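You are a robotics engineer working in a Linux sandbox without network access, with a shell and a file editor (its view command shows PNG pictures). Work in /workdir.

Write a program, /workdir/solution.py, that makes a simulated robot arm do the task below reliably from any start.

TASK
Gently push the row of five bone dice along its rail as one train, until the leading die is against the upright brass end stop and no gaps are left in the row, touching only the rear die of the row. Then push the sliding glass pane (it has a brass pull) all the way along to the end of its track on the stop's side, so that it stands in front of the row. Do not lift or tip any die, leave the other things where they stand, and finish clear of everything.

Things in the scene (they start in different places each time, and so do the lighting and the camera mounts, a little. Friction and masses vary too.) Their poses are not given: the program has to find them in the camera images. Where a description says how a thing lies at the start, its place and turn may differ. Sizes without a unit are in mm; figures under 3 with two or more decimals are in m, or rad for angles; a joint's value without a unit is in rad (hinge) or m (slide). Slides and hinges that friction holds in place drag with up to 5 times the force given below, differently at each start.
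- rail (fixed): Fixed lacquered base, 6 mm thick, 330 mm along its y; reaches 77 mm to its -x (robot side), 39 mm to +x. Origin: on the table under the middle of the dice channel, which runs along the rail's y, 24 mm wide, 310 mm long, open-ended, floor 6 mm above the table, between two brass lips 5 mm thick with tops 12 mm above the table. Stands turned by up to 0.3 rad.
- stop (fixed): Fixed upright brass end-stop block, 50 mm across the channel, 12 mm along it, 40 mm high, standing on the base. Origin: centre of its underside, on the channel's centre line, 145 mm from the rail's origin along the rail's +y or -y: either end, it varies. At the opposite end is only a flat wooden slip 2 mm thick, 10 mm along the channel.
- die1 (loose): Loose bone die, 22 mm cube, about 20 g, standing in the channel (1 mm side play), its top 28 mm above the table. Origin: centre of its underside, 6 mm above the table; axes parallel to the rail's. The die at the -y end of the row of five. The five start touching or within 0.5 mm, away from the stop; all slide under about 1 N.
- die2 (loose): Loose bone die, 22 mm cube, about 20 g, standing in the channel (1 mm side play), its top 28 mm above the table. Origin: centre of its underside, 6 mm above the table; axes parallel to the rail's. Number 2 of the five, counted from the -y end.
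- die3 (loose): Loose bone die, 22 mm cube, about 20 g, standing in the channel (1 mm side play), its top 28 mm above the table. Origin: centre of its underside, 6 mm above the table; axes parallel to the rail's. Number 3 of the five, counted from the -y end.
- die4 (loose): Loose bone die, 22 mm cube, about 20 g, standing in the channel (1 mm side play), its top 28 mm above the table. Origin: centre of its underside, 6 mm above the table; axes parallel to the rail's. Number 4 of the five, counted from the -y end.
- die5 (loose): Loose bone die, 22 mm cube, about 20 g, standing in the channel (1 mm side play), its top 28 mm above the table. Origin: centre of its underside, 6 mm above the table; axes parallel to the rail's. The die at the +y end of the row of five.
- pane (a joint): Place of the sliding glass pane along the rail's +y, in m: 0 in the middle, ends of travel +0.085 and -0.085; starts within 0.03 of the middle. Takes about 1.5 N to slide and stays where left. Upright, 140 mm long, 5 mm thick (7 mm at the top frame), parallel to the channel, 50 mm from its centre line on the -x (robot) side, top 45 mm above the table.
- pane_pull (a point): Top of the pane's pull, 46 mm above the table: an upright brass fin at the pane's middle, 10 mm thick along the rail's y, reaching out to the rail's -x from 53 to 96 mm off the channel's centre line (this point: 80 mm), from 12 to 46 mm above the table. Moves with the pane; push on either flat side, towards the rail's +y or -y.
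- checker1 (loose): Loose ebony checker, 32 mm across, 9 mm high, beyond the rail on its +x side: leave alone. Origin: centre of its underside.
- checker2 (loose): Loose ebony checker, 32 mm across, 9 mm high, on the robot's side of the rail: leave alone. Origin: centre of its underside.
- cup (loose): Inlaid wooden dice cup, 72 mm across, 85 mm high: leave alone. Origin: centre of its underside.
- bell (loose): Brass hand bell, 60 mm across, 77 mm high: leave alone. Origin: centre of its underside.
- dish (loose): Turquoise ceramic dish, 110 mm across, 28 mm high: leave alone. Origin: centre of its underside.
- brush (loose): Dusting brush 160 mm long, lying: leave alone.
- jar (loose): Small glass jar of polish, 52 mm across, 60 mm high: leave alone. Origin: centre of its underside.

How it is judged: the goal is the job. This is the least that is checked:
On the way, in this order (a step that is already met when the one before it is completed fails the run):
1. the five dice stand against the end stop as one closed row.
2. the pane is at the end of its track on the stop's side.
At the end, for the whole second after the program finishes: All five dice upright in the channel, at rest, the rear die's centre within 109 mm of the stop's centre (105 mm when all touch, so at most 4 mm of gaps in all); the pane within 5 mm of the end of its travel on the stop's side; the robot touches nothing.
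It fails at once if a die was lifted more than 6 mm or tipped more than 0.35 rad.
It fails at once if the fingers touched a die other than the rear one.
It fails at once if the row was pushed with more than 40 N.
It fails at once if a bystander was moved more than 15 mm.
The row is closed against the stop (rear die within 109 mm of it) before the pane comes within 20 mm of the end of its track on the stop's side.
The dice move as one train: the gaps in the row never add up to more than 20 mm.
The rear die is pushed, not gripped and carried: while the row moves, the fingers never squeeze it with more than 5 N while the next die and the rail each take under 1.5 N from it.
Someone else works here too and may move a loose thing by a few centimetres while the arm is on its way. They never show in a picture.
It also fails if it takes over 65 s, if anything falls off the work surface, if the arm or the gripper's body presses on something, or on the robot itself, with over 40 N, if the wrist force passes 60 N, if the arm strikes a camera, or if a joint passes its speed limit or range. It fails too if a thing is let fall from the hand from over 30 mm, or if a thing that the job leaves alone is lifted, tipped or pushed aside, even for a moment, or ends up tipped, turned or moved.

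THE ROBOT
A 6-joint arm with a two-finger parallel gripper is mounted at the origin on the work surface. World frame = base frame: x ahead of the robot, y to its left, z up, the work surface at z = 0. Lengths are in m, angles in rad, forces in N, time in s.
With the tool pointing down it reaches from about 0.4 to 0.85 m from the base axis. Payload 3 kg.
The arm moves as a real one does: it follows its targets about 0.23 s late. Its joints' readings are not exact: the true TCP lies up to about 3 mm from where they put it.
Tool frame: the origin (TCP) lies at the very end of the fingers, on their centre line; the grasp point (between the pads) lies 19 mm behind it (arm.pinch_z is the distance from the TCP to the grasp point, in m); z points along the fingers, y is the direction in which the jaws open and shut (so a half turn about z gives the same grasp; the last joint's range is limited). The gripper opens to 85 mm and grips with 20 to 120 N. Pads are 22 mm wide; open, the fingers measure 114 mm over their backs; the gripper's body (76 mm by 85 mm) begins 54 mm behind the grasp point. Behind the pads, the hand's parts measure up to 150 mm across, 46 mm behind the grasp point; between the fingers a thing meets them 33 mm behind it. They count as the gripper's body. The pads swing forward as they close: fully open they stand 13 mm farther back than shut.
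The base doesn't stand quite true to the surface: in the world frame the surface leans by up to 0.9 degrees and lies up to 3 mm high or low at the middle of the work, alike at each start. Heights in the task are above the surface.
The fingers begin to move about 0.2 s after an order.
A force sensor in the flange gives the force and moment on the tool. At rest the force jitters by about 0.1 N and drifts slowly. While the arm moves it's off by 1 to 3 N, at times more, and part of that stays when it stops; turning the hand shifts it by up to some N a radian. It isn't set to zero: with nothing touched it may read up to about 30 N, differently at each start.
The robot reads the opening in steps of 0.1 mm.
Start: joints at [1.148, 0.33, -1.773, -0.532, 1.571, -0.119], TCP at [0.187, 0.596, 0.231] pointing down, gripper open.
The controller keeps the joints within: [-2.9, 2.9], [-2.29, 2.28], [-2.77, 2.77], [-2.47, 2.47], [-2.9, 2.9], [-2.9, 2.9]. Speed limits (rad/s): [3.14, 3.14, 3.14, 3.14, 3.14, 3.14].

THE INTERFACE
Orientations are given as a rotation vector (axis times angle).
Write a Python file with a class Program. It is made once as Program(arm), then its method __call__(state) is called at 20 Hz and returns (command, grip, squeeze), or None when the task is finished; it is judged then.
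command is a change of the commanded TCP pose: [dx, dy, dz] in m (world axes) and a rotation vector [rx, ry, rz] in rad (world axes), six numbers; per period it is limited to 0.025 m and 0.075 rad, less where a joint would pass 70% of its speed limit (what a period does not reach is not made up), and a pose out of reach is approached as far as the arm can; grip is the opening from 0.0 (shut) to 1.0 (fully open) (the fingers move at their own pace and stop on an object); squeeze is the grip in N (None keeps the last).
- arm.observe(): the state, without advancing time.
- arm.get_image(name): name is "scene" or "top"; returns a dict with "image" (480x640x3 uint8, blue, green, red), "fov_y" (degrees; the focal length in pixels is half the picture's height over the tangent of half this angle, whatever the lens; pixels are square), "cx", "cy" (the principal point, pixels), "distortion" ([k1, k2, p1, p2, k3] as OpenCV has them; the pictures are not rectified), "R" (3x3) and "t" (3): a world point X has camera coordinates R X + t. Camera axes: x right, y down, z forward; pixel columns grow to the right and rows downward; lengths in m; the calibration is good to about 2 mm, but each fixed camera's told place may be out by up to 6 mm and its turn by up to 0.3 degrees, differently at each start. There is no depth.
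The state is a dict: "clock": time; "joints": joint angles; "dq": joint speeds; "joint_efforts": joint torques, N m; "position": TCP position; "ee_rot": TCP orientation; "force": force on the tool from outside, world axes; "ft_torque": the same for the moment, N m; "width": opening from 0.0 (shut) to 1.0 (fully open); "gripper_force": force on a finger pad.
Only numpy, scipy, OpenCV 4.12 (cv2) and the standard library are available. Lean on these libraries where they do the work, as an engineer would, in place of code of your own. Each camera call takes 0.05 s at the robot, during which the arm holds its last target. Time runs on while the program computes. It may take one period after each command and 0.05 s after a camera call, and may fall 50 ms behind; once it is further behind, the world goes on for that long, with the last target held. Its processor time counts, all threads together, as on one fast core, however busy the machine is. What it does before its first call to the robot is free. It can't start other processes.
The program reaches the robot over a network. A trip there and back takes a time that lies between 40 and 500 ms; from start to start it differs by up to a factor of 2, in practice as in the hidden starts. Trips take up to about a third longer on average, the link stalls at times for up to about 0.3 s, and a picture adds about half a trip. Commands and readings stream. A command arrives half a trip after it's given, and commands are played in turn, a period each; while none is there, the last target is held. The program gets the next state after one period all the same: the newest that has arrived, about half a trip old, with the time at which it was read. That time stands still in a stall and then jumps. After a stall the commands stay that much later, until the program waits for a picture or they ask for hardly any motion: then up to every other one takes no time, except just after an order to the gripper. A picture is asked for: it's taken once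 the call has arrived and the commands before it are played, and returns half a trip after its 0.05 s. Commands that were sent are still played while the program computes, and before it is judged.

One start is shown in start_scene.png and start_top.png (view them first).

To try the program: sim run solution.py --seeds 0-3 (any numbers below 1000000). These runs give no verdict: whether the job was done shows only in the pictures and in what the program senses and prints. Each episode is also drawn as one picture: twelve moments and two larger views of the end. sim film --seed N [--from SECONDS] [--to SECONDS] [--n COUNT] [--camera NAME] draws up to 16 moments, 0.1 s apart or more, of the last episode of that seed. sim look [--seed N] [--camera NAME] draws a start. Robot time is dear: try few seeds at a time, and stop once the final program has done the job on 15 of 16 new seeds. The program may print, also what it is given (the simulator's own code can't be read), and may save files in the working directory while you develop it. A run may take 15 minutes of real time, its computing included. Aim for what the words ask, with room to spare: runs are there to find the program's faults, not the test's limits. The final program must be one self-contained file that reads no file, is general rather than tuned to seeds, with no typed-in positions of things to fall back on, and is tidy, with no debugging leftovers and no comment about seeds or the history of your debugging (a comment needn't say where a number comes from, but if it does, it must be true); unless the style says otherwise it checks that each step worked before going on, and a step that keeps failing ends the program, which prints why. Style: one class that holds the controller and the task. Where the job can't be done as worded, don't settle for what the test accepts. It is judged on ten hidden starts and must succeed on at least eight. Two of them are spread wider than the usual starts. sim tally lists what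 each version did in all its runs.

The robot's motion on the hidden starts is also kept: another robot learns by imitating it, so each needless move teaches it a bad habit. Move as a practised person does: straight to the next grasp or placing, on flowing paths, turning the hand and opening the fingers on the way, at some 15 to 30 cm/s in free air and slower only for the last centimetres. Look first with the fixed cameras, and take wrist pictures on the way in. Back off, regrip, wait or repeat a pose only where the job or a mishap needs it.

View /workdir/start_scene.png

View /workdir/start_top.png

```bash
cd /workdir; ls -la; sim --help; sim run --help; sim look --help; nproc; python3 -V
```

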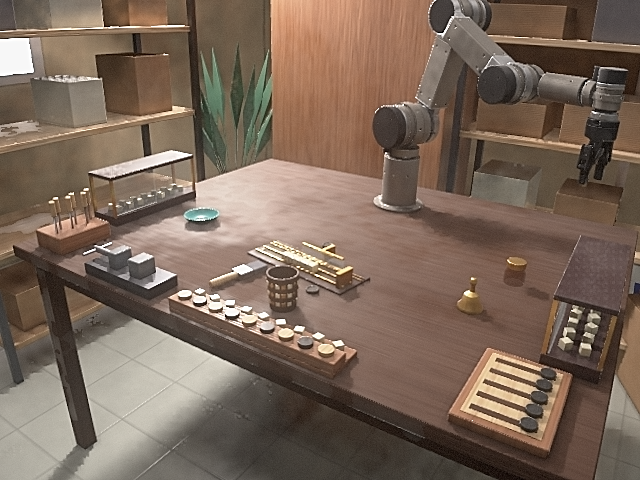

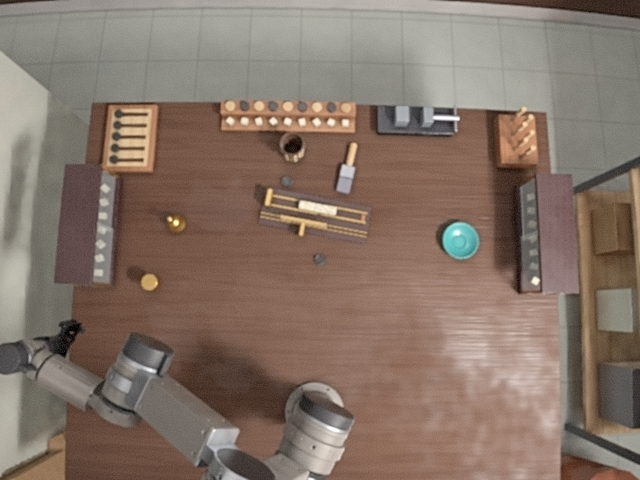

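```text
total 936
drwxr-xr-x  3 agent agent   4096 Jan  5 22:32 .
drwxr-xr-x 23 root  root    4096 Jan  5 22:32 ..
drwxr-xr-x  2 agent agent   4096 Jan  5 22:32 pics
-rw-r--r--  1 agent agent 496619 Jan  1  1970 start_scene.png
-rw-r--r--  1 agent agent 445498 Jan  1  1970 start_top.png
usage: sim [-h] {run,look,film,tally} ...

positional arguments:
  {run,look,film,tally}

options:
  -h, --help            show this help message and exit
usage: sim run [-h] [--seeds SEEDS] [--film] program

positional arguments:
  program

options:
  -h, --help     show this help message and exit
  --seeds SEEDS
  --film
usage: sim look [-h] [--seed SEED] [--camera CAMERA]

options:
  -h, --help       show this help message and exit
  --seed SEED
  --camera CAMERA
4
Python 3.13.15
```

```bash
cd /workdir; mkdir -p data; cat > grab.py <<'E'
import numpy as np, pickle, time, os
class Program:
    def __init__(s, arm): s.arm=arm
    def __call__(s, st):
        d={'state':st}
        for n in ['top','scene']:
            d[n]=s.arm.get_image(n); print(n, s.arm.observe()['clock'])
        d['top2']=s.arm.get_image('top')
        tag='%08d'%(abs(hash(tuple(d['top']['t'])))%10**8)
        pickle.dump(d,open(f'/workdir/data/{tag}.pkl','wb'))
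        print(tag, st, s.arm.pinch_z, [a for a in dir(s.arm) if a[0]!='_'])
        return None
E
time sim run grab.py --seeds 0-11 | cut -c1-600 | tee grab.log; ls data pics
```

```text
seed 0: ran (1.91 s)
  peaks (forces smoothed over 0.04 s; joint_speed as a share of its limit): {'wrist_N': 0.03, 'joint_speed': 0.0}
  printed:
    top 0.1417
    scene 0.3833
    89520297 {'clock': 0.0, 'joints': array([ 1.148075  ,  0.33038026, -1.77327077, -0.53166841,  1.57079984,
           -0.11901669]), 'dq': array([ 1.52549547e-03, -7.70494611e-04, -2.63661917e-03, -1.28692135e-03,
           -2.33162119e-03, -4.08178460e-05]), 'joint_efforts': array([-1.54662839e-01, -3.70914246e+01,  2.31052893e+01, -5.66480785e+00,
           -1.20312831e-03,  5.30299247e-03]), 'position': array([0.18683151, 0.59617394, 0.23073608]), 'ee_rot': array([ 2.53144611e+00,  1.85949824e+00, -1.62456739e-03]), 'force': array([  4.31043309,   7.65366522, -12.77963766]), 'ft_torque': array([ 0.19136706, -0.25182719, -0.08481745]), 'gripper_force': 0.0, 'width': 0.9998126463700234} 0.0187 ['PlanningError', 'get_image', 'observe', 'pinch_z']
seed 1: ran (1.88 s)
  peaks (forces smoothed over 0.04 s; joint_speed as a share of its limit): {'wrist_N': 0.03, 'joint_speed': 0.0}
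  printed:
    top 0.1417
    scene 0.3417
    60142823 {'clock': 0.0, 'joints': array([ 1.14808286,  0.33038746, -1.77328172, -0.53167623,  1.57080205,
           -0.11899592]), 'dq': array([-0.0003251 ,  0.00053404, -0.00224192, -0.00028453,  0.002818  ,
            0.00229421]), 'joint_efforts': array([-1.51794059e-01, -3.71087721e+01,  2.31118368e+01, -5.66284323e+00,
            1.34155357e-02,  1.23307187e-02]), 'position': array([0.18682523, 0.59617307, 0.23072792]), 'ee_rot': array([ 2.53145557e+00,  1.85948001e+00, -1.64039278e-03]), 'force': array([ 0.96543152, -7.74634763, -3.30754075]), 'ft_torque': array([-0.0714158 ,  0.03509747, -0.08043875]), 'gripper_force': 0.0, 'width': 0.9998126463700234} 0.0187 ['PlanningError', 'get_image', 'observe', 'pinch_z']
seed 2: ran (1.89 s)
  peaks (forces smoothed over 0.04 s; joint_speed as a share of its limit): {'wrist_N': 0.03, 'joint_speed': 0.0}
  printed:
    top 0.15
    scene 0.3333
    15071824 {'clock': 0.0, 'joints': array([ 1.14809343,  0.33038773, -1.77327667, -0.53166915,  1.57079351,
           -0.11898962]), 'dq': array([-0.00065882, -0.00113678,  0.00174509,  0.0007924 ,  0.0015213 ,
           -0.00200858]), 'joint_efforts': array([-1.54615315e-01, -3.71204333e+01,  2.31047723e+01, -5.66507158e+00,
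           -2.73988019e-06, -9.51803519e-03]), 'position': array([0.18682083, 0.59617456, 0.23072865]), 'ee_rot': array([ 2.53144468e+00,  1.85948034e+00, -1.63692473e-03]), 'force': array([ -0.32792119,  -2.58195494, -11.08686615]), 'ft_torque': array([ 0.08752627,  0.15572137, -0.03689105]), 'gripper_force': 0.0, 'width': 0.9998126463700234} 0.0187 ['PlanningError', 'get_image', 'observe', 'pinch_z']
seed 3: ran (2.07 s)
  peaks (forces smoothed over 0.04 s; joint_speed as a share of its limit): {'wrist_N': 0.03, 'joint_speed': 0.0}
  printed:
    top 0.1833
    scene 0.4417
    68112714 {'clock': 0.0, 'joints': array([ 1.14808581,  0.33038631, -1.77328452, -0.53167004,  1.57081262,
           -0.11900006]), 'dq': array([-0.00109953,  0.00139939,  0.00033617,  0.00132511, -0.0006289 ,
           -0.00138013]), 'joint_efforts': array([-1.65687638e-01, -3.71400253e+01,  2.31017919e+01, -5.65022982e+00,
            6.23993443e-03, -1.88579018e-03]), 'position': array([0.18682028, 0.59617239, 0.23072579]), 'ee_rot': array([ 2.53145328e+00,  1.85949213e+00, -1.65928497e-03]), 'force': array([3.74935075, 0.28972321, 0.94548193]), 'ft_torque': array([-0.00027112, -0.0499782 , -0.01772017]), 'gripper_force': 0.0, 'width': 0.9998126463700234} 0.0187 ['PlanningError', 'get_image', 'observe', 'pinch_z']
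seed 4: ran (2.08 s)
  peaks (forces smoothed over 0.04 s; joint_speed as a share of its limit): {'wrist_N': 0.03, 'joint_speed': 0.0}
  printed:
    top 0.1917
    scene 0.4417
    14508041 {'clock': 0.0, 'joints': array([ 1.14808471,  0.33038779, -1.77327889, -0.53166374,  1.57080369,
           -0.11900059]), 'dq': array([-0.0001052 ,  0.000696  , -0.00071788, -0.00136768, -0.00133539,
            0.00059576]), 'joint_efforts': array([-1.56922423e-01, -3.71306977e+01,  2.31017327e+01, -5.65982542e+00,
           -1.18336973e-02, -7.22792554e-03]), 'position': array([0.18682306, 0.59617197, 0.23072625]), 'ee_rot': array([ 2.53144668e+00,  1.85948619e+00, -1.65531151e-03]), 'force': array([-9.67695476, -1.08663157, -2.76775642]), 'ft_torque': array([-0.00118062,  0.30124644, -0.09206144]), 'gripper_force': 0.0, 'width': 0.9998126463700234} 0.0187 ['PlanningError', 'get_image', 'observe', 'pinch_z']
seed 5: ran (2.17 s)
  peaks (forces smoothed over 0.04 s; joint_speed as a share of its limit): {'wrist_N': 0.03, 'joint_speed': 0.0}
  printed:
    top 0.2083
    scene 0.4917
    63686580 {'clock': 0.0, 'joints': array([ 1.1480864 ,  0.33037946, -1.77328093, -0.53168201,  1.57080518,
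           -0.11901046]), 'dq': array([ 9.14462046e-04,  2.88660579e-03, -1.26136924e-03, -2.56166882e-03,
            7.24545159e-04, -8.28942236e-05]), 'joint_efforts': array([-1.55613874e-01, -3.71549439e+01,  2.30884822e+01, -5.65372801e+00,
           -1.53843220e-02,  6.17031441e-03]), 'position': array([0.18682328, 0.59617583, 0.23073462]), 'ee_rot': array([ 2.53144674e+00,  1.85950876e+00, -1.62290066e-03]), 'force': array([ 1.48892379, -8.90673554, -1.83644894]), 'ft_torque': array([-0.54078492, -0.16842913,  0.36259373]), 'gripper_force': 0.0, 'width': 0.9998126463700234} 0.0187 ['PlanningError', 'get_image', 'observe', 'pinch_z']
seed 6: ran (1.89 s)
  peaks (forces smoothed over 0.04 s; joint_speed as a share of its limit): {'wrist_N': 0.03, 'joint_speed': 0.0}
  printed:
    top 0.15
    scene 0.35
    86209623 {'clock': 0.0, 'joints': array([ 1.1480743 ,  0.33037817, -1.77328122, -0.53167341,  1.5707909 ,
           -0.11899098]), 'dq': array([-0.00125941,  0.00236956,  0.00024046, -0.00157898, -0.00095757,
            0.0007954 ]), 'joint_efforts': array([-1.61036101e-01, -3.71320940e+01,  2.31038970e+01, -5.64742808e+00,
            1.26580045e-02,  5.92686816e-03]), 'position': array([0.18683263, 0.59617041, 0.23073328]), 'ee_rot': array([ 2.53146306e+00,  1.85945921e+00, -1.62224017e-03]), 'force': array([-3.73466522, 10.385378  ,  1.10391441]), 'ft_torque': array([0.27732956, 0.07763141, 0.10689484]), 'gripper_force': 0.0, 'width': 0.9998126463700234} 0.0187 ['PlanningError', 'get_image', 'observe', 'pinch_z']
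seed 7: ran (1.92 s)
  peaks (forces smoothed over 0.04 s; joint_speed as a share of its limit): {'wrist_N': 0.03, 'joint_speed': 0.0}
  printed:
    top 0.15
    scene 0.3667
    22455801 {'clock': 0.0, 'joints': array([ 1.14807717,  0.33038806, -1.77328289, -0.53168503,  1.57080376,
           -0.11900792]), 'dq': array([-8.79856039e-04,  1.63389050e-04,  1.84704241e-04,  6.78571165e-05,
            2.11877155e-03, -1.58771273e-03]), 'joint_efforts': array([-1.57265932e-01, -3.71171787e+01,  2.30931744e+01, -5.63481180e+00,
           -1.01394096e-02, -1.83862313e-02]), 'position': array([0.18682889, 0.59617356, 0.230729  ]), 'ee_rot': array([ 2.53145369e+00,  1.85949094e+00, -1.63209996e-03]), 'force': array([ 2.22212745, -7.25626096,  0.72844209]), 'ft_torque': array([-0.14449411, -0.05148601, -0.00075934]), 'gripper_force': 0.0, 'width': 0.9998126463700234} 0.0187 ['PlanningError', 'get_image', 'observe', 'pinch_z']
seed 8: ran (2.1 s)
  peaks (forces smoothed over 0.04 s; joint_speed as a share of its limit): {'wrist_N': 0.03, 'joint_speed': 0.0}
  printed:
    top 0.2083
    scene 0.475
    21266581 {'clock': 0.0, 'joints': array([ 1.14808335,  0.33038266, -1.77329521, -0.53166472,  1.57080914,
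           -0.11898852]), 'dq': array([-7.37667990e-04,  9.29293859e-04,  1.70302151e-04, -1.36751480e-04,
           -4.64567071e-05,  6.12042342e-04]), 'joint_efforts': array([-1.59254321e-01, -3.71427327e+01,  2.30821648e+01, -5.63521363e+00,
           -1.34721763e-02, -4.63856939e-03]), 'position': array([0.18682034, 0.59616687, 0.23072145]), 'ee_rot': array([ 2.53145893e+00,  1.85946902e+00, -1.67346923e-03]), 'force': array([-0.30845164, -0.02244497,  6.7182559 ]), 'ft_torque': array([-0.08292403,  0.098037  , -0.00036632]), 'gripper_force': 0.0, 'width': 0.9998126463700234} 0.0187 ['PlanningError', 'get_image', 'observe', 'pinch_z']
seed 9: ran (1.97 s)
  peaks (forces smoothed over 0.04 s; joint_speed as a share of its limit): {'wrist_N': 0.03, 'joint_speed': 0.0}
  printed:
    top 0.1667
    scene 0.3833
    99301959 {'clock': 0.0, 'joints': array([ 1.1480928 ,  0.33037638, -1.77326872, -0.53165513,  1.57079129,
           -0.11899485]), 'dq': array([-0.00172427, -0.00078462, -0.00074493, -0.00034133,  0.00035725,
           -0.00132012]), 'joint_efforts': array([-1.65640102e-01, -3.71234719e+01,  2.31052648e+01, -5.67170342e+00,
           -1.30013483e-02,  1.73561773e-02]), 'position': array([0.18682183, 0.5961746 , 0.23073644]), 'ee_rot': array([ 2.53144094e+00,  1.85948657e+00, -1.62799185e-03]), 'force': array([-3.94048244, -2.60370013, -5.29740388]), 'ft_torque': array([ 0.07259672, -0.12109939, -0.00186248]), 'gripper_force': 0.0, 'width': 0.9998126463700234} 0.0187 ['PlanningError', 'get_image', 'observe', 'pinch_z']
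seed 10: ran (2.14 s)
  peaks (forces smoothed over 0.04 s; joint_speed as a share of its limit): {'wrist_N': 0.03, 'joint_speed': 0.0}
  printed:
    top 0.1917
    scene 0.4833
    52322671 {'clock': 0.0, 'joints': array([ 1.14808275,  0.33039563, -1.77328104, -0.53166436,  1.57080594,
           -0.11900657]), 'dq': array([ 1.05556679e-03,  8.54584750e-04,  1.70425966e-03, -1.07493108e-03,
            5.68155438e-04,  8.79196831e-05]), 'joint_efforts': array([-1.65250466e-01, -3.71361383e+01,  2.30918723e+01, -5.64797497e+00,
            1.69988126e-02,  5.45255954e-04]), 'position': array([0.18682334, 0.59617086, 0.23072045]), 'ee_rot': array([ 2.53144081e+00,  1.85948971e+00, -1.66986680e-03]), 'force': array([ 2.87900559, 13.53004379,  7.88346219]), 'ft_torque': array([-0.52284779, -0.08301767,  0.34808107]), 'gripper_force': 0.0, 'width': 0.9998126463700234} 0.0187 ['PlanningError', 'get_image', 'observe', 'pinch_z']
seed 11: ran (1.89 s)
  peaks (forces smoothed over 0.04 s; joint_speed as a share of its limit): {'wrist_N': 0.03, 'joint_speed': 0.0}
  printed:
    top 0.15
    scene 0.3417
    11273704 {'clock': 0.0, 'joints': array([ 1.14809235,  0.3303848 , -1.77329209, -0.5316899 ,  1.57080613,
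           -0.11898934]), 'dq': array([ 0.00129101, -0.00064795, -0.00234603, -0.00243162, -0.00049781,
           -0.00064738]), 'joint_efforts': array([-1.66504056e-01, -3.71368301e+01,  2.30838441e+01, -5.63656946e+00,
            5.27085615e-03, -2.79597630e-02]), 'position': array([0.1868184 , 0.59617451, 0.23072753]), 'ee_rot': array([ 2.53145808e+00,  1.85948753e+00, -1.63539051e-03]), 'force': array([-6.11769694,  4.07240881, -4.8977129 ]), 'ft_torque': array([-0.06184007, -0.03730371,  0.0546737 ]), 'gripper_force': 0.0, 'width': 0.9998126463700234} 0.0187 ['PlanningError', 'get_image', 'observe', 'pinch_z']
12 run
data:
11273704.pkl
14508041.pkl
15071824.pkl
21266581.pkl
22455801.pkl
52322671.pkl
60142823.pkl
63686580.pkl
68112714.pkl
86209623.pkl
89520297.pkl
99301959.pkl

pics:

real	0m11.641s
user	0m0.028s
sys	0m0.015s
```

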